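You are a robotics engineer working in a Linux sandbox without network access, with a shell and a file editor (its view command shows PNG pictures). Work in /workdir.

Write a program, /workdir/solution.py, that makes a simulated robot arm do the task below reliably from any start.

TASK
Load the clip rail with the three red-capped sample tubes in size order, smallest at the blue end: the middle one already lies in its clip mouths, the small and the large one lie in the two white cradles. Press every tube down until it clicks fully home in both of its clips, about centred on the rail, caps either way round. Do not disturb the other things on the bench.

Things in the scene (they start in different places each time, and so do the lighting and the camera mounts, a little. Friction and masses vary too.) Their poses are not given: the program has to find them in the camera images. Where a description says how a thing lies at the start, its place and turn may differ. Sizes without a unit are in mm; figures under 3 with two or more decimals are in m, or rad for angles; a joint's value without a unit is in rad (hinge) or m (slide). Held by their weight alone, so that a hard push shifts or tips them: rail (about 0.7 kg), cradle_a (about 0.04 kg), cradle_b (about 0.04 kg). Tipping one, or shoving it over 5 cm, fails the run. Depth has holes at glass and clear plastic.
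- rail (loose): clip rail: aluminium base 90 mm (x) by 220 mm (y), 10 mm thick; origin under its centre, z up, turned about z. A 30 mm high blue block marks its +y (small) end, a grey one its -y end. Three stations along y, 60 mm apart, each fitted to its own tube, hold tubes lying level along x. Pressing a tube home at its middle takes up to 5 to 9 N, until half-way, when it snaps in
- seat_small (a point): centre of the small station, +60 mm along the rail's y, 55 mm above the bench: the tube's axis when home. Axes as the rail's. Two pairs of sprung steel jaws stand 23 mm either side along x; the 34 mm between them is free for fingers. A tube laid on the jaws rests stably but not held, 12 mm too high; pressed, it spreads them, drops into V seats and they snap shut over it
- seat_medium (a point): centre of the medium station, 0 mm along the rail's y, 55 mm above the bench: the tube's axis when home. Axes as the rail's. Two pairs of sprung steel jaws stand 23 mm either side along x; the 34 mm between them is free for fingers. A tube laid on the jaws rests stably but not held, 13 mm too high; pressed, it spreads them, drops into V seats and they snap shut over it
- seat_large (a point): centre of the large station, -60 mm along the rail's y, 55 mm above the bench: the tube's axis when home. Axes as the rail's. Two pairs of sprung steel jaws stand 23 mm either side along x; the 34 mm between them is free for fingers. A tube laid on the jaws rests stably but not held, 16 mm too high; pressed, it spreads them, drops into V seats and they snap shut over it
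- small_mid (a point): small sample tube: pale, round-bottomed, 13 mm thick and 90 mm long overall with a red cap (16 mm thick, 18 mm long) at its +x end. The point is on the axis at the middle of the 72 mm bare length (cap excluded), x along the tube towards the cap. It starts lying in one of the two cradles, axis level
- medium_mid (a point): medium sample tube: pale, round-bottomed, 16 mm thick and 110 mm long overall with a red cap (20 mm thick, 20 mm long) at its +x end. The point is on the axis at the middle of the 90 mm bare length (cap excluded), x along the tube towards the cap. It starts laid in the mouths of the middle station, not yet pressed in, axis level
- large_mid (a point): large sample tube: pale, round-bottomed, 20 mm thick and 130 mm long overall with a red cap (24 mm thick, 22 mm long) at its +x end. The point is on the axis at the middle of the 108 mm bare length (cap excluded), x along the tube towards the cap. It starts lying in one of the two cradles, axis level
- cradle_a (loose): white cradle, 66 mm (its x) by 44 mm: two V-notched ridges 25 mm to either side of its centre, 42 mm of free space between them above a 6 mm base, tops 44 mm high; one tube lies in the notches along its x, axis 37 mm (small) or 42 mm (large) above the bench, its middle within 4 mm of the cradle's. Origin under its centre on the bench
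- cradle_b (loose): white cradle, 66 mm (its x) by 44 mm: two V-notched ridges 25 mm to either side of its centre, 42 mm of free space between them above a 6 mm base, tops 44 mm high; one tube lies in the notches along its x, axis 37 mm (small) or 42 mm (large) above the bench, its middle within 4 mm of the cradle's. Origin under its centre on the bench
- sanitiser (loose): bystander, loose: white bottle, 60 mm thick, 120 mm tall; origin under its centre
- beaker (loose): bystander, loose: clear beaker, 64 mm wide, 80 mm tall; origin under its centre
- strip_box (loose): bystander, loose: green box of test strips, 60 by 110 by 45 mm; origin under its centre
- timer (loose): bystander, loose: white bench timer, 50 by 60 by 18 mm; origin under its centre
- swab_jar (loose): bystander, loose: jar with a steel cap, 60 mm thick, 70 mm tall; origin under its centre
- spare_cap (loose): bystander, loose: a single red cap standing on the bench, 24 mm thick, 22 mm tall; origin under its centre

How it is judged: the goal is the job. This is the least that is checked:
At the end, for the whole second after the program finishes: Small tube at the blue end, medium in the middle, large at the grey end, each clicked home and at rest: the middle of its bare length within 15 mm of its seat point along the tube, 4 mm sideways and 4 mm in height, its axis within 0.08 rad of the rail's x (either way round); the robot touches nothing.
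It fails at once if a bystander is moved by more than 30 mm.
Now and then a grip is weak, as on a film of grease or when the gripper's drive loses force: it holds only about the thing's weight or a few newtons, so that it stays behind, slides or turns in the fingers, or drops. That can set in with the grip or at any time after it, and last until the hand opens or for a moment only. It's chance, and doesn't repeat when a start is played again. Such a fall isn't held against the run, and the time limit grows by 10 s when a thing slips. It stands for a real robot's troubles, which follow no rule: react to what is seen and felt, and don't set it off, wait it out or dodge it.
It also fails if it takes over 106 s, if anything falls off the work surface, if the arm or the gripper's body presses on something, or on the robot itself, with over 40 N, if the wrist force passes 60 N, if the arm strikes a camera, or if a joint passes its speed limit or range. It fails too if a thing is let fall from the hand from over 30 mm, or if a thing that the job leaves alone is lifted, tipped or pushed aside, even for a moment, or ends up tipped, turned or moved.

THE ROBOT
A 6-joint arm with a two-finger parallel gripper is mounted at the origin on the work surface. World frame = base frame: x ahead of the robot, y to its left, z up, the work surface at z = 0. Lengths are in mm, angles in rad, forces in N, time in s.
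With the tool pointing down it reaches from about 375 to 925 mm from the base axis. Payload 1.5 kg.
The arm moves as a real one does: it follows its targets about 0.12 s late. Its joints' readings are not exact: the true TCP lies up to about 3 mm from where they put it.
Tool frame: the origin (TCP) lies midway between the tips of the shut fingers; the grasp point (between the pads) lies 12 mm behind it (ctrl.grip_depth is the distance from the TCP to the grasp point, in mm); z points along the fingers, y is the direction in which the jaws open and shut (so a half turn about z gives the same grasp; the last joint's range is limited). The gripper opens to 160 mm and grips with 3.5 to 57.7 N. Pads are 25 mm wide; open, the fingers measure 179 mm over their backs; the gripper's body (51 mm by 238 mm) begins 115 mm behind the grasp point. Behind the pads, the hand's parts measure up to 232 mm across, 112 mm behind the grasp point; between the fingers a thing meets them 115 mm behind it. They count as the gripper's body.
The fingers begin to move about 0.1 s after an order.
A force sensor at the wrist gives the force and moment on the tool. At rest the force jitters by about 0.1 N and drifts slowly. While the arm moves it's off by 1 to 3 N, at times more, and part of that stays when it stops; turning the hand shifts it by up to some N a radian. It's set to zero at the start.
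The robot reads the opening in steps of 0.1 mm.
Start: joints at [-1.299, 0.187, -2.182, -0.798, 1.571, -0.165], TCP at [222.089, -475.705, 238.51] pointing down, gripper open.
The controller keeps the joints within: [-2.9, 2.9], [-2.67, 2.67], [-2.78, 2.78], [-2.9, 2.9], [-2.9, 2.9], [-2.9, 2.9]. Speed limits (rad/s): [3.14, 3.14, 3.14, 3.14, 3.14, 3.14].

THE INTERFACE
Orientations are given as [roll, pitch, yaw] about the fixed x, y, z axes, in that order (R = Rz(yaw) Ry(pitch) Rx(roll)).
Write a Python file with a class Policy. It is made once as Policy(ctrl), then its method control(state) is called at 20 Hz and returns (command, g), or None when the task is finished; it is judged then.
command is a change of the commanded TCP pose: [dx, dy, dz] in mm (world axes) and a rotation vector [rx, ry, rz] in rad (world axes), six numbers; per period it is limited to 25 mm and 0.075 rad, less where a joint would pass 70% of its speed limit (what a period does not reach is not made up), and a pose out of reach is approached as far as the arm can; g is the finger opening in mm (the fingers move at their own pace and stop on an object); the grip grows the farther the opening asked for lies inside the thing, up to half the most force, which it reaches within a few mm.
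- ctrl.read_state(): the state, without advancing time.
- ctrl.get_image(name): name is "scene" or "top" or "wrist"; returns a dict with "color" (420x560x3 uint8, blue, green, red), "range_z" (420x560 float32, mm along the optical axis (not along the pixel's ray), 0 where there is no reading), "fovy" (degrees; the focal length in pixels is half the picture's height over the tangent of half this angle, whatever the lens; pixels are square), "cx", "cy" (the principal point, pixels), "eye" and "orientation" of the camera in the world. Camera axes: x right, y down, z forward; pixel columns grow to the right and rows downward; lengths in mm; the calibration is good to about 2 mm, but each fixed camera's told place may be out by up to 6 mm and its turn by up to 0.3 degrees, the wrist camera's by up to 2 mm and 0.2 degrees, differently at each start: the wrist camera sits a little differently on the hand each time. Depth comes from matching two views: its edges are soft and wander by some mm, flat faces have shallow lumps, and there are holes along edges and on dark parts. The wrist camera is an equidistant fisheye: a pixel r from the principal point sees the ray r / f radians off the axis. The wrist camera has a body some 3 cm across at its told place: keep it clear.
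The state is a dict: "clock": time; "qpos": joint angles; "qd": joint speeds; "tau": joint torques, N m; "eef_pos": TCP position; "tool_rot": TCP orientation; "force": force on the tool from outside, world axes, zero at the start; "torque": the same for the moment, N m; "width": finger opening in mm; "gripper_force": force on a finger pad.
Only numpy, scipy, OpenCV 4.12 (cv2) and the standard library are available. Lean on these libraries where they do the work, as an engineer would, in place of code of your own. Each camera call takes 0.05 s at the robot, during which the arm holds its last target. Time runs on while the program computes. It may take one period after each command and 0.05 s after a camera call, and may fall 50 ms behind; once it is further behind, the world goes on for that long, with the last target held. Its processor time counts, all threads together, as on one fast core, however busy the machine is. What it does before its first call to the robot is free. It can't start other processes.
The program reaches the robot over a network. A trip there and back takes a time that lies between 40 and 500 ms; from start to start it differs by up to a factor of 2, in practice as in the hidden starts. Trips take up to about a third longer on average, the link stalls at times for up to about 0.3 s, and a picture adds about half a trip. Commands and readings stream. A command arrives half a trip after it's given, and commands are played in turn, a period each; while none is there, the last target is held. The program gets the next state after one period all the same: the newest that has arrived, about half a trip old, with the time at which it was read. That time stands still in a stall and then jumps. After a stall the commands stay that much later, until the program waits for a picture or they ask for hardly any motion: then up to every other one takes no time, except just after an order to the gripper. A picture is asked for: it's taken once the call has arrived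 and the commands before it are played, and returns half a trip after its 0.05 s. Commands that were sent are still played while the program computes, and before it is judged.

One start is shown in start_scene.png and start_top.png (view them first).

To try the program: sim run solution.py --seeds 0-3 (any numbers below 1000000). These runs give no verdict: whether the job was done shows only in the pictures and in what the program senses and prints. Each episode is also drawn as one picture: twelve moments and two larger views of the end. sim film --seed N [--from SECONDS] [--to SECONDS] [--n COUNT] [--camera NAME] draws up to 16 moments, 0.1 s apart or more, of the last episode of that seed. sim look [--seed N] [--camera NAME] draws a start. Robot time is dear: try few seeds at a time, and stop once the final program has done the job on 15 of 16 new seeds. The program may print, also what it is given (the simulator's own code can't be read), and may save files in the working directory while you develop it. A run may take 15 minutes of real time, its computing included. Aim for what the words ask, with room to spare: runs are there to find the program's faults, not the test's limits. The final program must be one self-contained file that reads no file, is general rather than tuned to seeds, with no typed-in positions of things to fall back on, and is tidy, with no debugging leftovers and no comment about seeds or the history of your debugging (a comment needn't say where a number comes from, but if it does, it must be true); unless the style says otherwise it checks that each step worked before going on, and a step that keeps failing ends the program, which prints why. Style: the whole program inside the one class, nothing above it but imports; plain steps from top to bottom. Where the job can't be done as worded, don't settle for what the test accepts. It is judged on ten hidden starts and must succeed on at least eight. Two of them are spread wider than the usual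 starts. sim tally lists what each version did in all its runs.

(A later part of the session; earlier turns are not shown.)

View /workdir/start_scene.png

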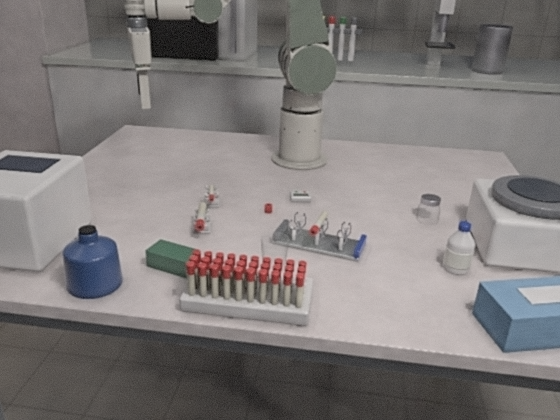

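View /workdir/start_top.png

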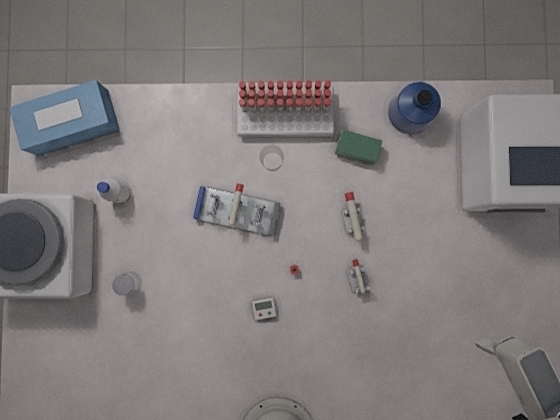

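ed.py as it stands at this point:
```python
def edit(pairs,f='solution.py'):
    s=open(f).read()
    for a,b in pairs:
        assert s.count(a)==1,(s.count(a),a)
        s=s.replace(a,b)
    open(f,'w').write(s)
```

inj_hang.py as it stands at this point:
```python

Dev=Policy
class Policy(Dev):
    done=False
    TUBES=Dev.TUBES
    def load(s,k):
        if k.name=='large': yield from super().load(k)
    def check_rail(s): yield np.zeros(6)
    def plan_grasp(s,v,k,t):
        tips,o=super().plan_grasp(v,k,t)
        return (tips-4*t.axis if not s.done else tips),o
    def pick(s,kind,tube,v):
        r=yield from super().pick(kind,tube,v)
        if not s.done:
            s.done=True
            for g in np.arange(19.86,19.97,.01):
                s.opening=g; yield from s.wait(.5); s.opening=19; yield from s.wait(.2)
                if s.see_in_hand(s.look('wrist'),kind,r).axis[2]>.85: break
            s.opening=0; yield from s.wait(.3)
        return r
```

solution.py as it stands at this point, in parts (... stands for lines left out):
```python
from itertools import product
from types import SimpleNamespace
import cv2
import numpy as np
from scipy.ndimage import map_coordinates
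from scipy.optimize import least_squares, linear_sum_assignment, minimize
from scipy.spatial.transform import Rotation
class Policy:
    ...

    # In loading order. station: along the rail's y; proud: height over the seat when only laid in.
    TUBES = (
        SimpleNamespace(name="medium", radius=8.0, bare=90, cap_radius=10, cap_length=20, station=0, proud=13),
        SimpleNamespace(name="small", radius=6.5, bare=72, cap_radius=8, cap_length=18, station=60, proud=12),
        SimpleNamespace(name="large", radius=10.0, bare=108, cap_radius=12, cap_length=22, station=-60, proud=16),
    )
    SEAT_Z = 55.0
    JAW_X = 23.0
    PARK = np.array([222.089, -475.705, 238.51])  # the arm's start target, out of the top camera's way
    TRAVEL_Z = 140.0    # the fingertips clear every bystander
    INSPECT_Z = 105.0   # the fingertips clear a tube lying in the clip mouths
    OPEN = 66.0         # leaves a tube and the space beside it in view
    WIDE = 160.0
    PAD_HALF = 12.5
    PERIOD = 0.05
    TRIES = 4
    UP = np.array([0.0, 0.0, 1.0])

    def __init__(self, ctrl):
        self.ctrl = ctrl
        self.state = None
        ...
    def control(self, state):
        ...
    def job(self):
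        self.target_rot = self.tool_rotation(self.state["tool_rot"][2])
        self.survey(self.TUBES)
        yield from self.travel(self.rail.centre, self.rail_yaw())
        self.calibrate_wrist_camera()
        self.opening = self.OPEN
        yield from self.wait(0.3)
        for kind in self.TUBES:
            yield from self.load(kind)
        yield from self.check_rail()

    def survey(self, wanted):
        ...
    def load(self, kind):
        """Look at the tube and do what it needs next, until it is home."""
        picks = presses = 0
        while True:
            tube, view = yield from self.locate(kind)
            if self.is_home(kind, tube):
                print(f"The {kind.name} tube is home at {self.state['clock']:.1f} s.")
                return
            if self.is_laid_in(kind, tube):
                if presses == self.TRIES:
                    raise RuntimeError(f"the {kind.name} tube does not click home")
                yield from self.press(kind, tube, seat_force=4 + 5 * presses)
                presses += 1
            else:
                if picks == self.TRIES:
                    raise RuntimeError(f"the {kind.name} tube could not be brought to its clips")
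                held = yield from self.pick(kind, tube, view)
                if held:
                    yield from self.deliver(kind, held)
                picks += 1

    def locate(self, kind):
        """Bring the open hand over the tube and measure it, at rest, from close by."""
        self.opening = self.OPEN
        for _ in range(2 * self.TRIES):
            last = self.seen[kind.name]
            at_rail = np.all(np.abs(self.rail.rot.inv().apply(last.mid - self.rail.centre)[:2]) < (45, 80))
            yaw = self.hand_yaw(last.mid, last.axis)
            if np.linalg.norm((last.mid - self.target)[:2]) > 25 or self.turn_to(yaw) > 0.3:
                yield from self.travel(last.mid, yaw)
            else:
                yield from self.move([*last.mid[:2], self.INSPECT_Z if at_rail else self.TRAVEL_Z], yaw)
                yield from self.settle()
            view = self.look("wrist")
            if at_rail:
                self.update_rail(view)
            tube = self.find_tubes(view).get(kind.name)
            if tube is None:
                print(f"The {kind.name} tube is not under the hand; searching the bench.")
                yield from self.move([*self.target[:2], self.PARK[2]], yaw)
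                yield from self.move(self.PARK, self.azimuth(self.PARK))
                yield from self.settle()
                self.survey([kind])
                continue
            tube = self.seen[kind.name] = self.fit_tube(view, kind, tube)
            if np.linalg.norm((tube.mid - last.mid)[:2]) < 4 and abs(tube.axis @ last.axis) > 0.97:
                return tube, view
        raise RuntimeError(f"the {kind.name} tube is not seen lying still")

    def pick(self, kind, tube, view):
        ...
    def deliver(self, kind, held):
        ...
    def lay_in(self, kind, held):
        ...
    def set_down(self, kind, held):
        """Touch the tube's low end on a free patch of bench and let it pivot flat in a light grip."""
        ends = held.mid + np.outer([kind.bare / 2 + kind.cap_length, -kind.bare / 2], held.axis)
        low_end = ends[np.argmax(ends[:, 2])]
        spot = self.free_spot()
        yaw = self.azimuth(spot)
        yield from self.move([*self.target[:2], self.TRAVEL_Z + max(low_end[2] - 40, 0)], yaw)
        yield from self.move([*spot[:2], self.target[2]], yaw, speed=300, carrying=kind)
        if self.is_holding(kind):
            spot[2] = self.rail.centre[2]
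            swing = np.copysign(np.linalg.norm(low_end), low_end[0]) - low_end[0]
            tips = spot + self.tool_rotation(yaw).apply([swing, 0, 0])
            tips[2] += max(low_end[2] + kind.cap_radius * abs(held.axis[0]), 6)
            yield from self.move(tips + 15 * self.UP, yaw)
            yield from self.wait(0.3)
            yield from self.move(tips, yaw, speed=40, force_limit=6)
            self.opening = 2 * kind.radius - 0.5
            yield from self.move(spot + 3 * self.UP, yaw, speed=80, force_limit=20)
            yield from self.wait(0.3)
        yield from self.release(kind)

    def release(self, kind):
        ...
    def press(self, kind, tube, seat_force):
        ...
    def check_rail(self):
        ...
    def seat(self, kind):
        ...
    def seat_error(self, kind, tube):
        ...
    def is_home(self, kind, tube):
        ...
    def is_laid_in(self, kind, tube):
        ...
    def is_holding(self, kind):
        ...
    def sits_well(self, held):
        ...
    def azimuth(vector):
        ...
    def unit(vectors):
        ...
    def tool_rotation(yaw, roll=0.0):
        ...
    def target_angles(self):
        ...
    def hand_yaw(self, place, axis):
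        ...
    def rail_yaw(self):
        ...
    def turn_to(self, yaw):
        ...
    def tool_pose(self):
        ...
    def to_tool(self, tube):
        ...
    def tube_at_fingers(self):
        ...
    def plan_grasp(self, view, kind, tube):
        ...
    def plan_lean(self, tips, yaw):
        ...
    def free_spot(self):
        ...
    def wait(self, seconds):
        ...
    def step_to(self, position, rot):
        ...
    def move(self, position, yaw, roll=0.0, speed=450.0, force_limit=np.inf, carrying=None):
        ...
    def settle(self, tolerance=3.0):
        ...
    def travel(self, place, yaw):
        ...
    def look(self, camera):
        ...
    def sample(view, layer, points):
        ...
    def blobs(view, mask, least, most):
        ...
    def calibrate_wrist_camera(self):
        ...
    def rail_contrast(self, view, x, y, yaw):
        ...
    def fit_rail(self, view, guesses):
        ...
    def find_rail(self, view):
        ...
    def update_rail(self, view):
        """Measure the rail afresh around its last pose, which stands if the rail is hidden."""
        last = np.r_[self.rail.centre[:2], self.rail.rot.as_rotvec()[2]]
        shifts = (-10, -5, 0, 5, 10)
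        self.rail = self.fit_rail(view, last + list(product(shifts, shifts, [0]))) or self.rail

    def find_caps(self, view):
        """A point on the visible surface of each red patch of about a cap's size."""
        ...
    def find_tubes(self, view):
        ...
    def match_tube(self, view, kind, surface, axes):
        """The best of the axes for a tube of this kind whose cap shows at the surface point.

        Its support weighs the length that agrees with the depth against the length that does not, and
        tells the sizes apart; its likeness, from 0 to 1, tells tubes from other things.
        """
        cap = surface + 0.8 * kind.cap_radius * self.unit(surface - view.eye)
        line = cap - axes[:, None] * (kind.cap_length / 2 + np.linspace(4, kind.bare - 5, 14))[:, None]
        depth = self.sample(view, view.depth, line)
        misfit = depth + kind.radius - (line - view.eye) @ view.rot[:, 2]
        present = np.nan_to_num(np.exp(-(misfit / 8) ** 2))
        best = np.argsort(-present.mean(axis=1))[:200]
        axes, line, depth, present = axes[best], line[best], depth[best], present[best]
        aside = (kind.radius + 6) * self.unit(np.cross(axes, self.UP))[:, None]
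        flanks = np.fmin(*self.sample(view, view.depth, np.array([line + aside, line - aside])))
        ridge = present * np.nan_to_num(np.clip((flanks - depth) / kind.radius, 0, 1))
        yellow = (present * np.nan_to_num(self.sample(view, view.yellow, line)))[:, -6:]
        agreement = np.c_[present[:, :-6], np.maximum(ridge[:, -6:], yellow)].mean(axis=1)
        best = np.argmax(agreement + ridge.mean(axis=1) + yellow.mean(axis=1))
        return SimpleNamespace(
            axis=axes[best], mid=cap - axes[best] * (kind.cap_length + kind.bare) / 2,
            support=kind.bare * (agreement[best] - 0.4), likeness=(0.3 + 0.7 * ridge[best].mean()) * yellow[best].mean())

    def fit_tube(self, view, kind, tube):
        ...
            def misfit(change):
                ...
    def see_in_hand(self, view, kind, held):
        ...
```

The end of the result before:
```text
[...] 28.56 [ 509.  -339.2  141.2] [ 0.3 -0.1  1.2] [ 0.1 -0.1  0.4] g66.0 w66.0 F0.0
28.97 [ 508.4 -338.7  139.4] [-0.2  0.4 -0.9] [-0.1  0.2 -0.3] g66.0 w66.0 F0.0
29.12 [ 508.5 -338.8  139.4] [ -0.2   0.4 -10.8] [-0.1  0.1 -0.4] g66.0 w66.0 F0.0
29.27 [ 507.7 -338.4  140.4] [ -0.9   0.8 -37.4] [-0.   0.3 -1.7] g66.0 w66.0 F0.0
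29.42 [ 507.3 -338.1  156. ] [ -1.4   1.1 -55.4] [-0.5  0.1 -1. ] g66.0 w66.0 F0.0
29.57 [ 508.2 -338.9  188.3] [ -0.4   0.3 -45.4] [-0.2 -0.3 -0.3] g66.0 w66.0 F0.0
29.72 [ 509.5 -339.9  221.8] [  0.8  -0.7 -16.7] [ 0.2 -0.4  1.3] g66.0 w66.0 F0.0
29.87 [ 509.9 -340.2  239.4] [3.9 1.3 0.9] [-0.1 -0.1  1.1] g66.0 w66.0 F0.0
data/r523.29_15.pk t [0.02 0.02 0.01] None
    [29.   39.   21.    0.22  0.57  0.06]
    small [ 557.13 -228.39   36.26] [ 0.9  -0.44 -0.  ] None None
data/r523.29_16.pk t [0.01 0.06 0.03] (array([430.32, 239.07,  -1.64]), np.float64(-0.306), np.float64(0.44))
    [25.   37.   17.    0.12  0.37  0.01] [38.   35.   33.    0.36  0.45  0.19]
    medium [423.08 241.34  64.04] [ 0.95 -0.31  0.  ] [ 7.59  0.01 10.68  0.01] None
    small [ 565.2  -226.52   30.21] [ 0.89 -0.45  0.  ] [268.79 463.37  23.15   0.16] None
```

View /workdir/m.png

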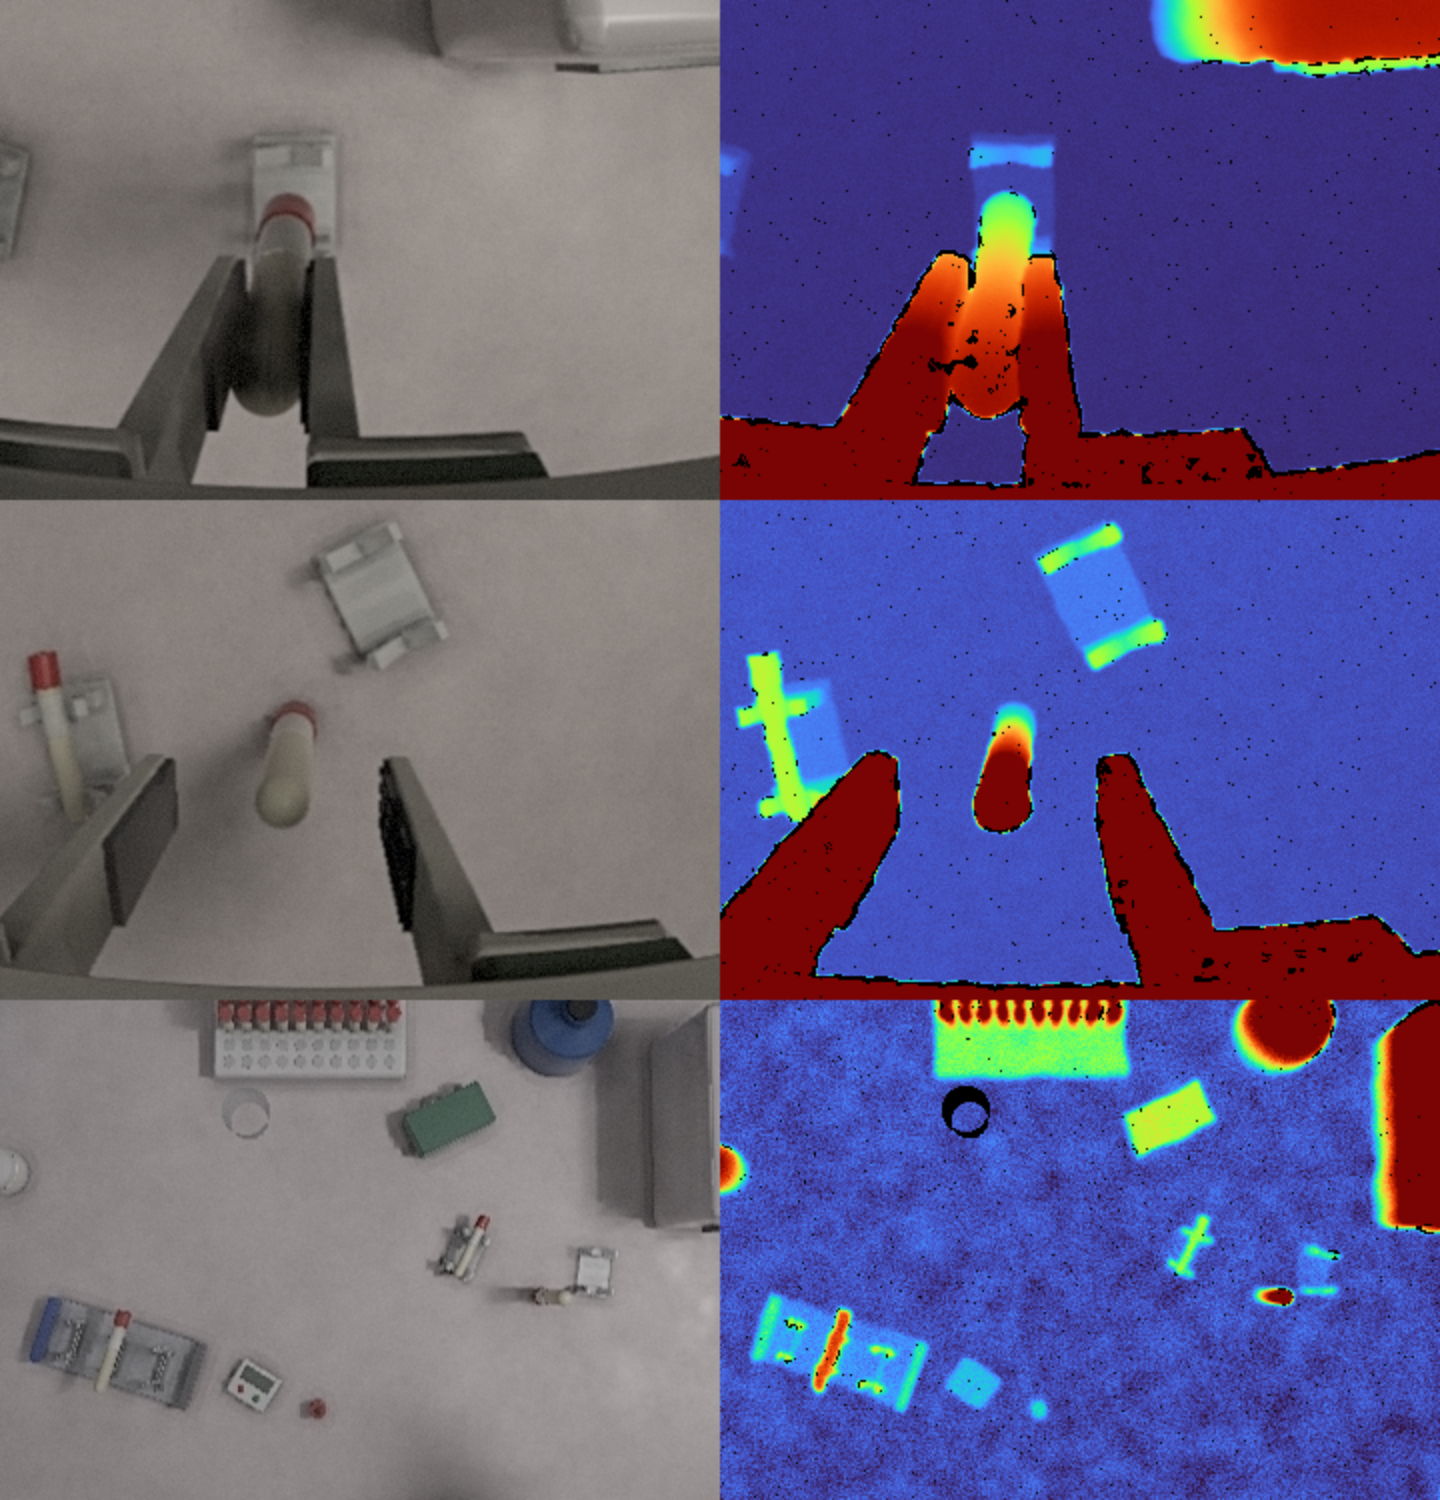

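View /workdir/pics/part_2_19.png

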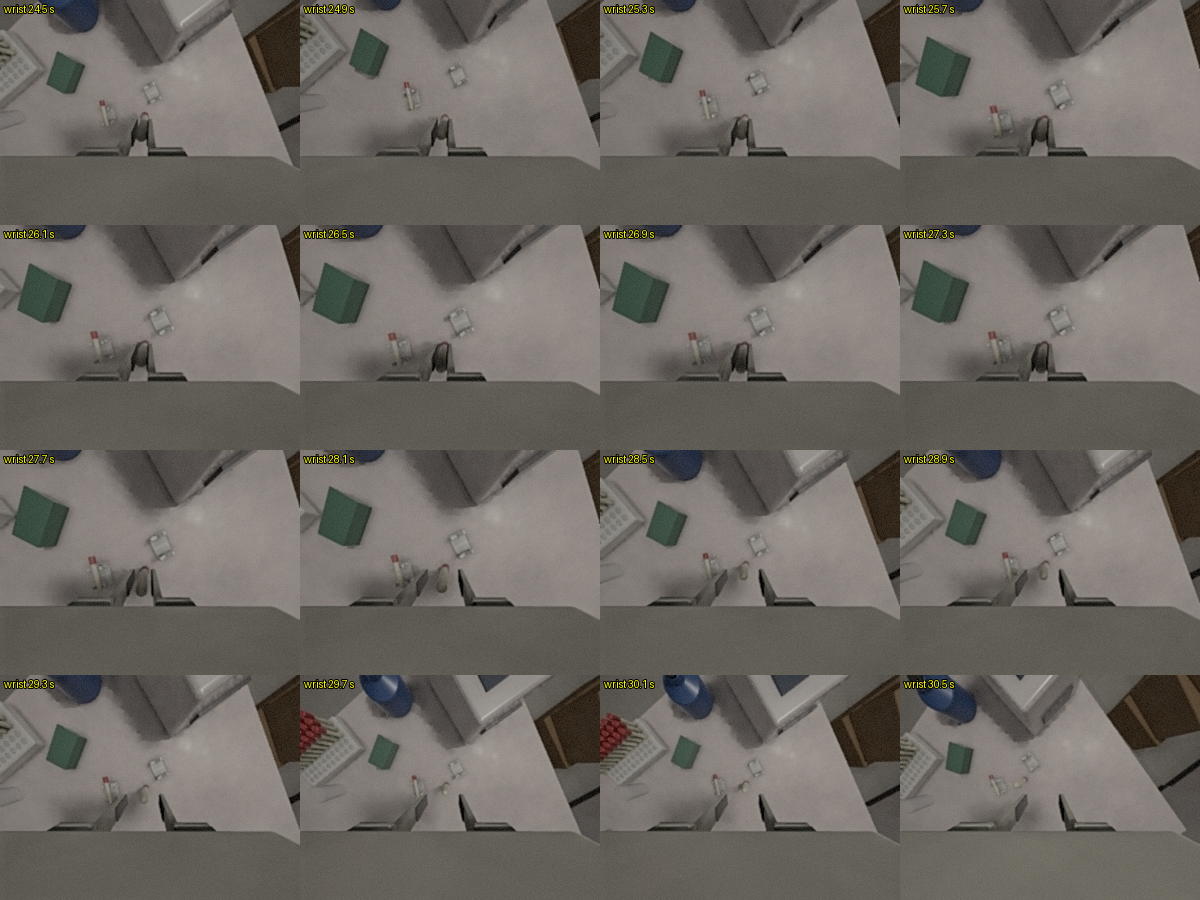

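```bash
cd /workdir; python3 - <<'E'
from ed import edit
edit([
("""            yield from self.move(tips + 15 * self.UP, yaw)
            yield from self.wait(0.3)
            yield from self.move(tips, yaw, speed=40, force_limit=6)
            self.opening = 2 * kind.radius - 0.5
""","""            yield from self.move(tips + 25 * self.UP, yaw)
            self.opening = max(self.state["width"], 2 * kind.radius - 0.25)
            yield from self.wait(0.3)
            yield from self.move(tips, yaw, speed=45, force_limit=15)
            yield from self.wait(0.3)
"""),
])
E
sed -i 's/np.arange(19.86,19.97,.01)/np.arange(19.93,19.97,.01)/' inj_hang.py; cat solution.py devtail.py inj_hang.py > d1.py; sim run d1.py --seeds 19 | cut -c1-150
```

```text
seed 19: ran (46.92 s, 0.44 s of it while the program computed)
  peaks (forces smoothed over 0.04 s; joint_speed as a share of its limit): {'wrist_N': 11.43, 'joint_speed': 0.36}
  printed:
    tag r523.29
    8.2 #3 loc large [ 531.74 -406.48   40.69] [ 0.99 -0.13  0.01] err [286.04 527.47  12.78   0.17] rail [430.   238.95  -1.53]
    13.0       pick peak [1.12 1.1  2.29]
    13.7 #4   held [  3.65  -0.28 -11.76] [1.   0.   0.01] w 20.0 F 0.8
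    14.6 #5   held [ 6.47 -0.22 -6.51] [0.87 0.   0.49] w 20.0 F 0.7
    15.6 #6   held [ 6.43 -0.03 -6.46] [0.87 0.   0.49] w 20.0 F 0.6
    16.6 #7   held [  0.    0.  -11.4] [0. 0. 1.] w 20.0 F 0.4
    17.1 #8   held [  0.    0.  -11.4] [0. 0. 1.] w 19.4 F 28.9
    The large tube is askew in the fingers; setting it down to grip it again.
    24.3       setdown peak [2.18 1.59 8.59]
    26.5 #10 loc large [ 436.94 -290.75    9.77] [-0.83  0.55  0.02] err [161.54 444.52  43.7    0.29] rail [430.   238.95  -1.53]
    32.5       pick peak [0.85 1.16 2.17]
    32.8 #11   held [-0.05 -0.02 -8.  ] [-1.   -0.   -0.02] w 19.4 F 28.8
    36.2 #12   held [-0.05 -0.02 -8.  ] [-1.   -0.   -0.02] w 19.4 F 28.8
    39.4       lay peak [1.05 0.73 1.8 ]
    40.2 #13 loc large [403.26 180.06  70.35] [-0.95  0.3   0.  ] err [ 0.86  0.22 15.83  0.  ] rail [422.1  236.8   -0.47]
    44.4       press peak [ 2.98  0.79 11.43]
    45.1 #14 loc large [405.57 179.61  54.33] [-0.95  0.3   0.  ] err [0.66 0.49 0.16 0.  ] rail [422.48 236.66  -0.52]
    The large tube is home at 45.1 s.
    Done: all three tubes are home.
seed 19 drawn, picture: /workdir/pics/film_22_19.png
1 run
```

```bash
cd /workdir; python3 - <<'E'
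from ed import edit
edit([
("        self.opening = self.OPEN\n        yield from self.wait(0.3)\n","""        if not any(self.update_rail(self.look("wrist")) for _ in range(self.TRIES)):
            raise RuntimeError("the wrist camera does not show the rail")
        self.opening = self.OPEN
        yield from self.wait(0.3)
"""),
("""which stands if the rail is hidden.""","""which stands (and False is returned) if it is hidden."""),
("""        self.rail = self.fit_rail(view, last + list(product(shifts, shifts, [0]))) or self.rail
""","""        rail = self.fit_rail(view, last + list(product(shifts, shifts, [0])))
        self.rail = rail or self.rail
        return rail is not None
"""),
("""                print(f"The {kind.name} tube is home at {self.state['clock']:.1f} s.")
""","""                along, sideways, height, _ = self.seat_error(kind, tube)
                print(f"The {kind.name} tube is home: off by {along:.1f} mm along, "
                      f"{sideways:.1f} mm sideways, {height:.1f} mm in height.")
"""),
("""            support=kind.bare * (agreement[best] - 0.4), likeness=(0.3 + 0.7 * ridge[best].mean()) * yellow[best].mean())""",
"""            support=kind.bare * (agreement[best] - 0.4),
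            likeness=(0.3 + 0.7 * ridge[best].mean()) * yellow[best].mean())"""),
("    SEAT_Z = 55.0\n    JAW_X = 23.0\n","    SEAT_Z = 55.0       # height of a tube's axis when home\n    JAW_X = 23.0        # from a station's centre to either pair of jaws\n"),
("    PAD_HALF = 12.5\n","    PAD_HALF = 12.5     # half a finger pad's width\n"),
])
E
sed -n 1,370p solution.py; awk 'length>120' solution.py
```

```bash
cd /workdir; sim run solution.py --seeds 100-107 | grep -v 'printed:\|drawn'
```

```text
from itertools import product
from types import SimpleNamespace

import cv2
import numpy as np
from scipy.ndimage import map_coordinates
from scipy.optimize import least_squares, linear_sum_assignment, minimize
from scipy.spatial.transform import Rotation


class Policy:
    """Lays each tube in its clip mouths, then presses it home with the shut fingertips.

    The top camera finds things roughly; the wrist camera measures them and checks every step.
    Steps that move the arm are generators that yield one command per period. Units: mm, rad, N, s.
    A tube's axis points towards its cap.
    """

    # In loading order. station: along the rail's y; proud: height over the seat when only laid in.
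    TUBES = (
        SimpleNamespace(name="medium", radius=8.0, bare=90, cap_radius=10, cap_length=20, station=0, proud=13),
        SimpleNamespace(name="small", radius=6.5, bare=72, cap_radius=8, cap_length=18, station=60, proud=12),
        SimpleNamespace(name="large", radius=10.0, bare=108, cap_radius=12, cap_length=22, station=-60, proud=16),
    )
    SEAT_Z = 55.0       # height of a tube's axis when home
    JAW_X = 23.0        # from a station's centre to either pair of jaws
    PARK = np.array([222.089, -475.705, 238.51])  # the arm's start target, out of the top camera's way
    TRAVEL_Z = 140.0    # the fingertips clear every bystander
    INSPECT_Z = 105.0   # the fingertips clear a tube lying in the clip mouths
    OPEN = 66.0         # leaves a tube and the space beside it in view
    WIDE = 160.0
    PAD_HALF = 12.5     # half a finger pad's width
    PERIOD = 0.05
    TRIES = 4
    UP = np.array([0.0, 0.0, 1.0])

    def __init__(self, ctrl):
        self.ctrl = ctrl
        self.state = None
        self.opening = self.WIDE
        self.target = self.PARK         # commanded TCP position
        self.target_rot = None          # commanded tool rotation
        self.camera_bias = np.zeros(3)  # error of the wrist camera's told place, tool axes
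        self.overview = None            # latest top view
        self.rail = None
        self.seen = {}                  # latest pose of each tube, by name
        self.steps = self.job()

    def control(self, state):
        self.state = state
        try:
            return next(self.steps), self.opening
        except StopIteration:
            print("Done: all three tubes are home.")
        except RuntimeError as reason:
            print(f"Stopped: {reason}.")
        return None

    # ------------------------------------------------------------------ the job

    def job(self):
        self.target_rot = self.tool_rotation(self.state["tool_rot"][2])
        self.survey(self.TUBES)
        yield from self.travel(self.rail.centre, self.rail_yaw())
        self.calibrate_wrist_camera()
        if not any(self.update_rail(self.look("wrist")) for _ in range(self.TRIES)):
            raise RuntimeError("the wrist camera does not show the rail")
        self.opening = self.OPEN
        yield from self.wait(0.3)
        for kind in self.TUBES:
            yield from self.load(kind)
        yield from self.check_rail()

    def survey(self, wanted):
        """Find the rail and the wanted tubes with the top camera."""
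        for _ in range(self.TRIES):
            self.overview = self.look("top")
            self.rail = self.rail or self.find_rail(self.overview)
            tubes = self.find_tubes(self.overview)
            missing = [f"the {kind.name} tube" for kind in wanted if kind.name not in tubes]
            if self.rail and not missing:
                self.seen.update(tubes)
                return
        raise RuntimeError(f"the top camera does not show {' or '.join(missing) or 'the rail'}")

    def load(self, kind):
        """Look at the tube and do what it needs next, until it is home."""
        picks = presses = 0
        while True:
            tube, view = yield from self.locate(kind)
            if self.is_home(kind, tube):
                along, sideways, height, _ = self.seat_error(kind, tube)
                print(f"The {kind.name} tube is home: off by {along:.1f} mm along, "
                      f"{sideways:.1f} mm sideways, {height:.1f} mm in height.")
                return
            if self.is_laid_in(kind, tube):
                if presses == self.TRIES:
                    raise RuntimeError(f"the {kind.name} tube does not click home")
                yield from self.press(kind, tube, seat_force=4 + 5 * presses)
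                presses += 1
            else:
                if picks == self.TRIES:
                    raise RuntimeError(f"the {kind.name} tube could not be brought to its clips")
                held = yield from self.pick(kind, tube, view)
                if held:
                    yield from self.deliver(kind, held)
                picks += 1

    def locate(self, kind):
        """Bring the open hand over the tube and measure it, at rest, from close by."""
        self.opening = self.OPEN
        for _ in range(2 * self.TRIES):
            last = self.seen[kind.name]
            at_rail = np.all(np.abs(self.rail.rot.inv().apply(last.mid - self.rail.centre)[:2]) < (45, 80))
            yaw = self.hand_yaw(last.mid, last.axis)
            if np.linalg.norm((last.mid - self.target)[:2]) > 25 or self.turn_to(yaw) > 0.3:
                yield from self.travel(last.mid, yaw)
            else:
                yield from self.move([*last.mid[:2], self.INSPECT_Z if at_rail else self.TRAVEL_Z], yaw)
                yield from self.settle()
            view = self.look("wrist")
            if at_rail:
                self.update_rail(view)
            tube = self.find_tubes(view).get(kind.name)
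            if tube is None:
                print(f"The {kind.name} tube is not under the hand; searching the bench.")
                yield from self.move([*self.target[:2], self.PARK[2]], yaw)
                yield from self.move(self.PARK, self.azimuth(self.PARK))
                yield from self.settle()
                self.survey([kind])
                continue
            tube = self.seen[kind.name] = self.fit_tube(view, kind, tube)
            if np.linalg.norm((tube.mid - last.mid)[:2]) < 4 and abs(tube.axis @ last.axis) > 0.97:
                return tube, view
        raise RuntimeError(f"the {kind.name} tube is not seen lying still")

    def pick(self, kind, tube, view):
        """Grip and lift the tube. Returns its pose in tool axes, or None if the grip failed."""
        tips, self.opening = self.plan_grasp(view, kind, tube)
        yaw = self.hand_yaw(tube.mid, tube.axis)
        lean = self.plan_lean(tips, yaw)
        tips += self.tool_rotation(yaw, roll=lean).apply([0, 0, tube.mid[2] - tips[2]]) * [1, 1, 0]
        tips[2] = max(tips[2], view.bench_z + 2.5 + abs(lean) * (self.opening / 2 + 10))
        yield from self.move([*tips[:2], max(tips[2] + 30, 70)], yaw, roll=lean)
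        yield from self.settle(1.2)
        held = None
        if (yield from self.move(tips, yaw, roll=lean, speed=60, force_limit=10)):
            yield from self.wait(0.3)
            self.opening = 0.0
            yield from self.wait(0.8)
            if self.is_holding(kind):
                held = self.to_tool(tube)
        if held is None:
            print(f"No good grip on the {kind.name} tube.")
            self.opening = max(self.opening, 2 * kind.radius + 8)
            yield from self.wait(0.4)
        yield from self.move([*tips[:2], self.TRAVEL_Z], yaw, roll=lean, speed=200)
        return held

    def deliver(self, kind, held):
        """Carry the tube to its station and lay it in the clip mouths, unless it slips on the way."""
        yield from self.settle()
        held = self.see_in_hand(self.look("wrist"), kind, held)
        if self.is_holding(kind) and self.sits_well(held):
            yield from self.move([*self.seat(kind)[:2], self.TRAVEL_Z], self.rail_yaw(), speed=300, carrying=kind)
            yield from self.settle()
            if self.is_holding(kind):
                view = self.look("wrist")
                self.update_rail(view)
                held = self.see_in_hand(view, kind, held)
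        if not self.is_holding(kind):
            print(f"The {kind.name} tube slipped out of the fingers.")
            self.seen[kind.name] = self.tube_at_fingers()
        elif not self.sits_well(held):
            print(f"The {kind.name} tube is askew in the fingers; setting it down to grip it again.")
            yield from self.set_down(kind, held)
        else:
            yield from self.lay_in(kind, held)

    def lay_in(self, kind, held):
        """Lower the tube onto the jaws, with the fingers between them, and let go."""
        yaw = self.rail_yaw()
        # The fingers have little play between the jaws, so the tube takes the rest of any offset.
        offset = self.tool_rotation(yaw).apply([np.clip(held.mid[0], -1.5, 1.5), 0, held.mid[2]])
        first_touch = kind.proud + self.JAW_X * abs(held.axis[2])
        tips = self.seat(kind) + first_touch * self.UP - offset
        yield from self.move(tips + 14 * self.UP, yaw)
        yield from self.settle(0.8)
        if self.is_holding(kind):
            yield from self.move(tips, yaw, speed=30, force_limit=8)
            yield from self.wait(0.3)
        yield from self.release(kind)

    def set_down(self, kind, held):
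        """Touch the tube's low end on a free patch of bench and let it pivot flat in a light grip."""
        ends = held.mid + np.outer([kind.bare / 2 + kind.cap_length, -kind.bare / 2], held.axis)
        low_end = ends[np.argmax(ends[:, 2])]
        spot = self.free_spot()
        yaw = self.azimuth(spot)
        yield from self.move([*self.target[:2], self.TRAVEL_Z + max(low_end[2] - 40, 0)], yaw)
        yield from self.move([*spot[:2], self.target[2]], yaw, speed=300, carrying=kind)
        if self.is_holding(kind):
            spot[2] = self.rail.centre[2]
            swing = np.copysign(np.linalg.norm(low_end), low_end[0]) - low_end[0]
            tips = spot + self.tool_rotation(yaw).apply([swing, 0, 0])
            tips[2] += max(low_end[2] + kind.cap_radius * abs(held.axis[0]), 6)
            yield from self.move(tips + 25 * self.UP, yaw)
            self.opening = max(self.state["width"], 2 * kind.radius - 0.25)
            yield from self.wait(0.3)
            yield from self.move(tips, yaw, speed=45, force_limit=15)
            yield from self.wait(0.3)
            yield from self.move(spot + 3 * self.UP, yaw, speed=80, force_limit=20)
            yield from self.wait(0.3)
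        yield from self.release(kind)

    def release(self, kind):
        self.seen[kind.name] = self.tube_at_fingers()
        self.opening = 2 * kind.radius + 14
        yield from self.wait(0.4)

    def press(self, kind, tube, seat_force):
        """Push the tube through the jaws with the shut fingertips, then creep on until its seats push back."""
        home = self.seat(kind) + kind.radius * self.UP
        yaw = self.rail_yaw()
        self.opening = 0.0
        yield from self.wait(0.4)
        yield from self.move([*home[:2], tube.mid[2] + kind.radius + 5], yaw, speed=120)
        yield from self.settle(0.8)
        unloaded = self.state["force"][2]
        if (yield from self.move(home, yaw, speed=22, force_limit=20)):
            while self.state["force"][2] - unloaded < seat_force and self.target[2] > home[2] - 7:
                yield self.step_to(self.target - 0.2 * self.UP, self.target_rot)
        yield from self.move(home + 20 * self.UP, yaw)

    def check_rail(self):
        """Stand clear and see all three tubes home in one picture."""
        yield from self.travel(self.rail.centre, self.rail_yaw())
        self.opening = self.WIDE
        yield from self.wait(0.7)
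        for _ in range(self.TRIES):
            view = self.look("wrist")
            self.update_rail(view)
            tubes = self.find_tubes(view)
            loose = [kind.name for kind in self.TUBES if kind.name not in tubes
                     or not self.is_home(kind, self.fit_tube(view, kind, tubes[kind.name]))]
            if not loose:
                return
        raise RuntimeError(f"not seen home in the last check: {', '.join(loose)}")

    # ------------------------------------------------------------------ checks and geometry

    def seat(self, kind):
        return self.rail.centre + self.rail.rot.apply([0, kind.station, self.SEAT_Z])

    def seat_error(self, kind, tube):
        """How far the tube is from home: along, sideways, in height, and in angle."""
        offset, axis = self.rail.rot.inv().apply([tube.mid - self.seat(kind), tube.axis])
        return np.abs([*offset, np.hypot(axis[1], axis[2])])

    def is_home(self, kind, tube):
        return np.all(self.seat_error(kind, tube) < (12, 3, 3, 0.06))

    def is_laid_in(self, kind, tube):
        return np.all(self.seat_error(kind, tube) < (10, 4, kind.proud + 4, 0.4))

    def is_holding(self, kind):
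        return 2 * kind.radius - 3 < self.state["width"] < 2 * kind.cap_radius + 1

    def sits_well(self, held):
        """Can the tube go into the clips the way it lies in the fingers?"""
        return abs(held.axis[2]) < 0.2 and abs(held.mid[0]) < 6.5

    @staticmethod
    def azimuth(vector):
        return np.arctan2(vector[1], vector[0])

    @staticmethod
    def unit(vectors):
        return vectors / np.linalg.norm(vectors, axis=-1, keepdims=True)

    @staticmethod
    def tool_rotation(yaw, roll=0.0):
        return Rotation.from_euler("xyz", [np.pi + roll, 0, yaw])

    def target_angles(self):
        """The commanded roll, pitch and yaw, counted from pointing straight down."""
        return (self.target_rot * self.tool_rotation(0.0)).as_euler("xyz")

    def hand_yaw(self, place, axis):
        """The yaw that lines the pads up with the axis and keeps the last joint near mid range."""
        outward = self.azimuth(place)
        return outward + (self.azimuth(axis) - outward + np.pi / 2) % np.pi - np.pi / 2

    def rail_yaw(self):
        return self.hand_yaw(self.rail.centre, self.rail.rot.apply([1, 0, 0]))

    def turn_to(self, yaw):
        return (self.tool_rotation(yaw) * self.target_rot.inv()).magnitude()

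    def tool_pose(self):
        state = self.ctrl.read_state()
        return np.array(state["eef_pos"]), Rotation.from_euler("xyz", state["tool_rot"])

    def to_tool(self, tube):
        position, rot = self.tool_pose()
        return SimpleNamespace(mid=rot.inv().apply(tube.mid - position), axis=rot.inv().apply(tube.axis))

    def tube_at_fingers(self):
        return SimpleNamespace(mid=self.target.copy(), axis=self.unit(self.target_rot.apply([1, 0, 0]) * [1, 1, 0]))

    def plan_grasp(self, view, kind, tube):
        """The fingertip position and opening, nearest the tube's middle, with room for the fingers to shut."""
        off_edges = cv2.morphologyEx(np.nan_to_num(view.depth), cv2.MORPH_GRADIENT, np.ones((3, 3), np.uint8)) < 8
        solid = view.points[off_edges & (view.height > 4) & (view.points[..., 2] < self.target[2] - 12)]
        # Glass shows only as a wide hole in the depth: take it to stand where the hole meets the bench.
        hole = cv2.morphologyEx(np.isnan(view.depth).astype(np.uint8), cv2.MORPH_OPEN, np.ones((11, 11), np.uint8))
        rays = view.rays[hole > 0]
        glass = view.eye - rays * view.eye[2] / rays[:, 2:] + 80 * self.UP
        near = np.r_[solid, glass] - tube.mid
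        near = near[np.hypot(near[:, 0], near[:, 1]) < 70]
        near = near[np.linalg.norm(np.cross(near, tube.axis), axis=1) > kind.cap_radius + 2]
        x, y, z = (near @ Rotation.from_euler("z", self.azimuth(tube.axis)).as_matrix()).T
        options = []
        for shift, gap, depth in product(range(-33, 25, 3), (11, 7, 4), (self.ctrl.grip_depth, 5, 2)):
            tips = tube.mid + shift * tube.axis - depth * self.UP
            tips[2] = max(tips[2], view.bench_z + 2.5)
            swept = (np.abs(x - shift) < self.PAD_HALF + 1) & (np.abs(y) < kind.radius + gap + 11)
            in_the_way = np.count_nonzero(swept & (z > tips[2] - tube.mid[2] - 1))
            if in_the_way < 40:
                options.append((5 * in_the_way + 4 * abs(shift) - 3 * gap - 8 * depth, tips, 2 * (kind.radius + gap)))
        if not options:
            raise RuntimeError(f"there is no room for the fingers beside the {kind.name} tube")
        return min(options, key=lambda option: option[0])[1:]

    def plan_lean(self, tips, yaw):
        """The least lean about the tube's axis that keeps the gripper's wide body off tall things."""
        view = self.overview
        tall = view.points[(view.height > 100) & (view.height < self.PARK[2] - 15)]
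        for lean in (0.0, 0.15, -0.15, 0.3, -0.3, 0.45, -0.45):
            x, y, z = ((tall - tips) @ self.tool_rotation(yaw, roll=lean).as_matrix()).T
            if np.count_nonzero((np.abs(x) < 36) & (np.abs(y) < 130) & (z < -120)) < 4:
                return lean
        raise RuntimeError("there is no room for the gripper over the tube")

    def free_spot(self):
        """The nearest place in easy reach with bare bench all round."""
        view = self.overview
        bare = cv2.medianBlur((np.abs(view.height) < 8).astype(np.uint8), 5)
        room = cv2.distanceTransform(bare, cv2.DIST_L2, 5) * view.eye[2] / view.focal
        reach = np.linalg.norm(view.points[..., :2], axis=-1)
        usable = (reach > 430) & (reach < 750)
        spots = view.points[usable & (room >= min(100, room[usable].max()))]
        return spots[np.argmin(np.linalg.norm(spots - self.target, axis=1))].astype(float)

    # ------------------------------------------------------------------ motion

    def wait(self, seconds):
        for _ in range(round(seconds / self.PERIOD)):
            yield np.zeros(6)

    def step_to(self, position, rot):
        command = np.r_[position - self.target, (rot * self.target_rot.inv()).as_rotvec()]
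        self.target, self.target_rot = position, rot
        return command

    def move(self, position, yaw, roll=0.0, speed=450.0, force_limit=np.inf, carrying=None):
        """A minimum-jerk move, swung round the base. False if a force or a lost tube cut it short."""
        start = np.r_[np.hypot(*self.target[:2]), self.azimuth(self.target), self.target[2], self.target_angles()]
        end = np.r_[np.hypot(*position[:2]), self.azimuth(position), position[2], roll, 0, yaw]
        distance, angle = np.linalg.norm(position - self.target), np.linalg.norm((end - start)[3:])
```

```text
seed 100: ran (72.56 s, 0.14 s of it while the program computed)
  peaks (forces smoothed over 0.04 s; joint_speed as a share of its limit): {'wrist_N': 10.16, 'joint_speed': 0.31}
    The medium tube is home: off by 3.9 mm along, 0.1 mm sideways, 0.0 mm in height.
    The small tube is home: off by 0.0 mm along, 0.3 mm sideways, 0.0 mm in height.
    The large tube slipped out of the fingers.
    The large tube is not under the hand; searching the bench.
    The large tube is home: off by 2.6 mm along, 0.5 mm sideways, 0.1 mm in height.
    Done: all three tubes are home.
seed 101: ran (59.83 s, 0.15 s of it while the program computed)
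  peaks (forces smoothed over 0.04 s; joint_speed as a share of its limit): {'wrist_N': 10.21, 'joint_speed': 0.39}
    The medium tube is home: off by 3.5 mm along, 0.5 mm sideways, 0.0 mm in height.
    The small tube is home: off by 0.4 mm along, 0.2 mm sideways, 0.1 mm in height.
    The large tube is home: off by 3.2 mm along, 0.3 mm sideways, 0.2 mm in height.
    Done: all three tubes are home.
seed 102: ran (54.78 s, 0.14 s of it while the program computed)
  peaks (forces smoothed over 0.04 s; joint_speed as a share of its limit): {'wrist_N': 9.57, 'joint_speed': 0.3}
    The medium tube is home: off by 5.4 mm along, 0.1 mm sideways, 0.1 mm in height.
    The small tube is home: off by 0.8 mm along, 0.5 mm sideways, 0.2 mm in height.
    The large tube is home: off by 1.5 mm along, 0.3 mm sideways, 0.1 mm in height.
    Done: all three tubes are home.
seed 103: ran (57.12 s, 0.1 s of it while the program computed)
  peaks (forces smoothed over 0.04 s; joint_speed as a share of its limit): {'wrist_N': 9.55, 'joint_speed': 0.27}
    The medium tube is home: off by 7.2 mm along, 0.5 mm sideways, 0.2 mm in height.
    The small tube is home: off by 1.2 mm along, 0.6 mm sideways, 0.2 mm in height.
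    The large tube is home: off by 2.0 mm along, 0.5 mm sideways, 0.3 mm in height.
    Done: all three tubes are home.
seed 104: ran (60.47 s, 0.12 s of it while the program computed)
  peaks (forces smoothed over 0.04 s; joint_speed as a share of its limit): {'wrist_N': 10.75, 'joint_speed': 0.51}
    The medium tube is home: off by 3.9 mm along, 0.2 mm sideways, 0.0 mm in height.
    The small tube is home: off by 1.4 mm along, 0.5 mm sideways, 0.1 mm in height.
    The large tube is home: off by 1.8 mm along, 0.4 mm sideways, 0.1 mm in height.
    Done: all three tubes are home.
seed 105: ran (56.48 s, 0.12 s of it while the program computed)
  peaks (forces smoothed over 0.04 s; joint_speed as a share of its limit): {'wrist_N': 9.12, 'joint_speed': 0.33}
    The medium tube is home: off by 1.1 mm along, 0.0 mm sideways, 0.2 mm in height.
    The small tube is home: off by 0.4 mm along, 1.1 mm sideways, 0.2 mm in height.
    The large tube is home: off by 4.1 mm along, 0.7 mm sideways, 0.2 mm in height.
    Done: all three tubes are home.
seed 106: ran (55.89 s, 0.17 s of it while the program computed)
  peaks (forces smoothed over 0.04 s; joint_speed as a share of its limit): {'wrist_N': 10.06, 'joint_speed': 0.29}
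    The medium tube is home: off by 4.3 mm along, 0.6 mm sideways, 0.1 mm in height.
    The small tube is home: off by 0.1 mm along, 1.4 mm sideways, 0.1 mm in height.
    The large tube is home: off by 1.8 mm along, 0.4 mm sideways, 0.1 mm in height.
    Done: all three tubes are home.
seed 107: ran (61.98 s, 0.07 s of it while the program computed)
  peaks (forces smoothed over 0.04 s; joint_speed as a share of its limit): {'wrist_N': 8.78, 'joint_speed': 0.54}
    The medium tube is home: off by 2.3 mm along, 0.4 mm sideways, 0.1 mm in height.
    The small tube is not under the hand; searching the bench.
    The small tube is home: off by 0.5 mm along, 0.0 mm sideways, 0.0 mm in height.
    The large tube is home: off by 2.3 mm along, 0.3 mm sideways, 0.0 mm in height.
    Done: all three tubes are home.
8 run
```

```bash
cd /workdir; sim film --seed 107 --from 11 --to 26 --n 16 --camera wrist; cp pics/part_*_107.png m.png; cp pics/film_*_100.png m2.png
```

View /workdir/m.png

View /workdir/m2.png

```text
picture: /workdir/pics/part_3_107.png
```

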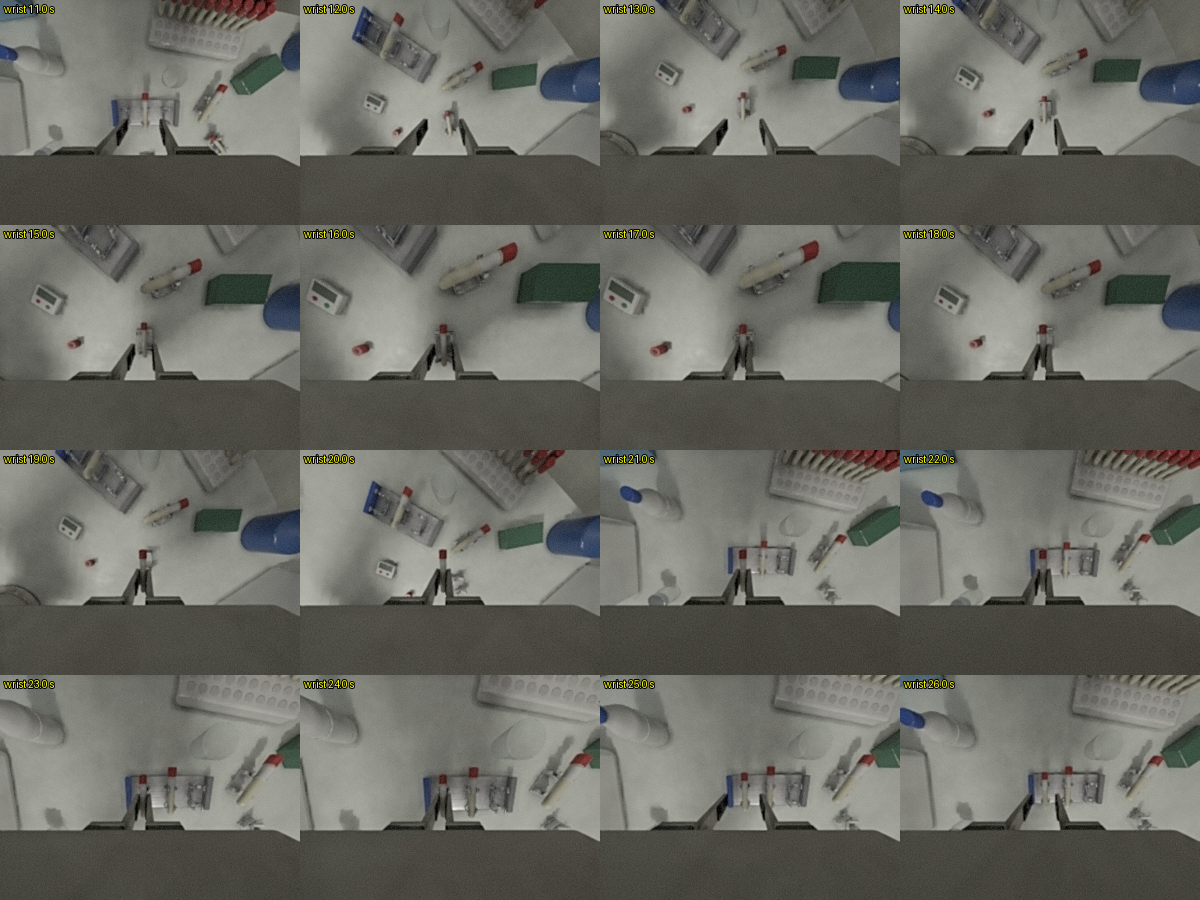

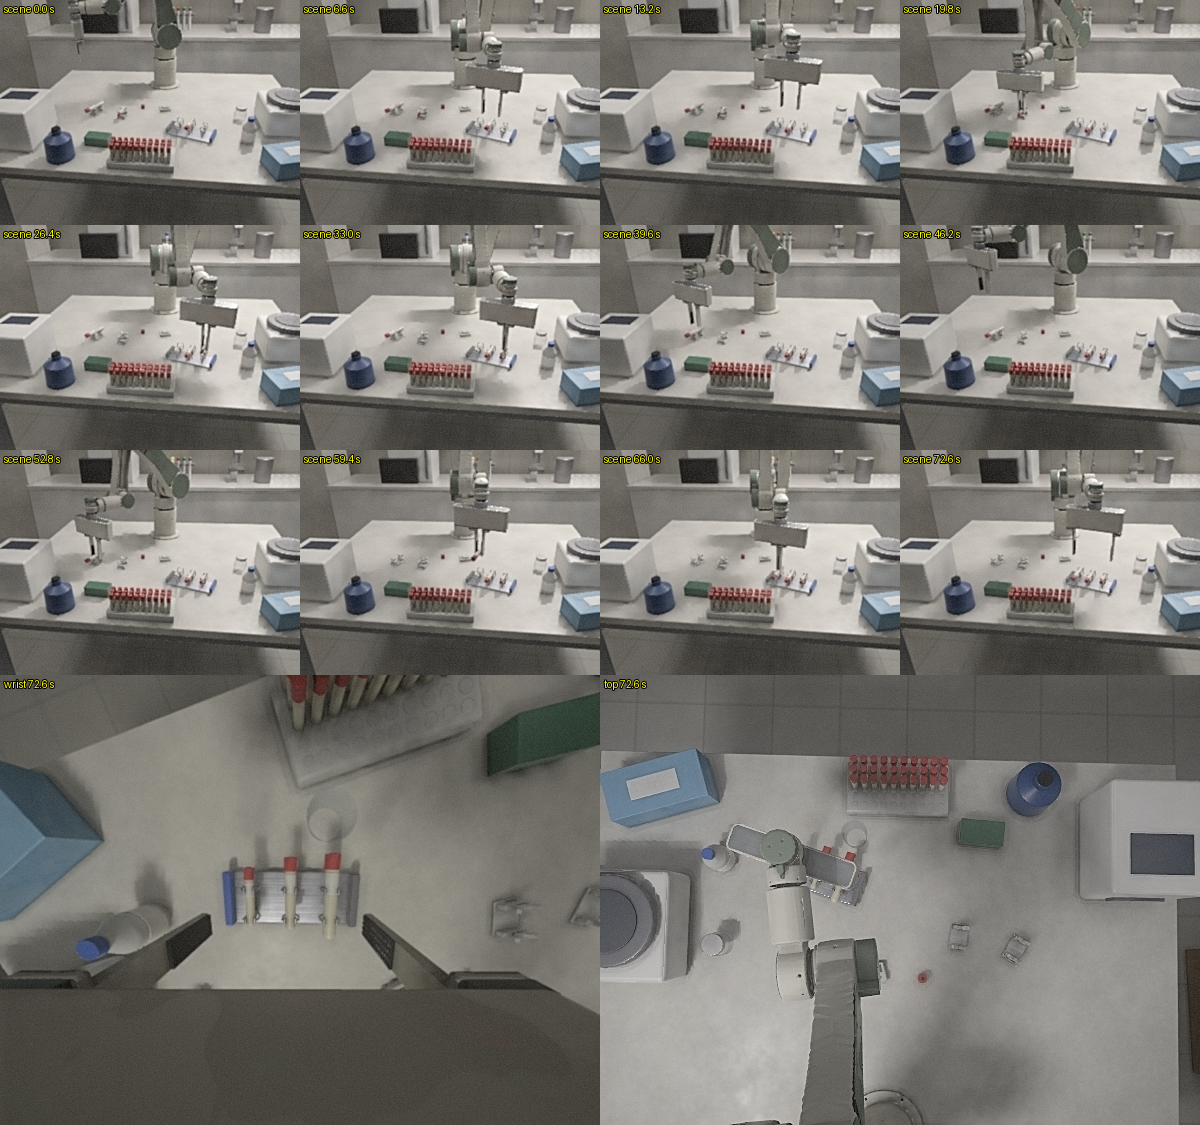

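```bash
cd /workdir; cat solution.py devtail.py > dev.py; cat >> dev.py <<'E'
    def load(s,k):
        if k.name=='large': raise RuntimeError('enough')
        yield from super().load(k)
E
sim run dev.py --seeds 107 | cut -c1-140
```

```text
seed 107: ran (31.88 s, 0.59 s of it while the program computed)
  peaks (forces smoothed over 0.04 s; joint_speed as a share of its limit): {'wrist_N': 9.82, 'joint_speed': 0.53}
  printed:
    tag r513.13
    5.9 #4 loc medium [592.07  87.92  66.3 ] [ 0.98  0.17 -0.  ] err [ 3.9   0.08 13.56  0.01] rail [588.21  87.33  -2.26]
    9.6       press peak [2.22 0.58 7.65]
    10.3 #5 loc medium [590.86  87.86  52.82] [ 0.99  0.17 -0.  ] err [2.81 0.49 0.09 0.01] rail [588.01  87.84  -2.27]
    The medium tube is home: off by 2.8 mm along, 0.5 mm sideways, 0.1 mm in height.
    13.7 #7 loc small [ 517.52 -183.19   34.78] [0.64 0.77 0.  ] err [117.3  314.3   17.95   0.64] rail [588.01  87.84  -2.27]
    18.8       pick peak [0.71 1.14 1.66]
    19.1 #8   held [ -0.57  -0.16 -10.78] [ 1.   -0.01  0.06] w 12.3 F 28.8
    21.7 #9   held [ -0.7    0.16 -10.89] [ 1.   -0.01  0.06] w 12.3 F 28.9
    24.9       lay peak [0.76 1.79 2.6 ]
    25.8 #10 loc small [578.68 146.61  64.35] [0.99 0.17 0.  ] err [ 0.36  0.5  11.58  0.  ] rail [588.36  87.91  -2.23]
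    29.4       press peak [ 2.28  1.34 10.12]
    30.2 #11 loc small [578.05 146.58  52.87] [ 0.99  0.16 -0.  ] err [0.56 0.1  0.12 0.  ] rail [588.61  87.62  -2.25]
    The small tube is home: off by 0.6 mm along, 0.1 mm sideways, 0.1 mm in height.
    Stopped: enough.
seed 107 drawn, picture: /workdir/pics/film_31_107.png
1 run
```

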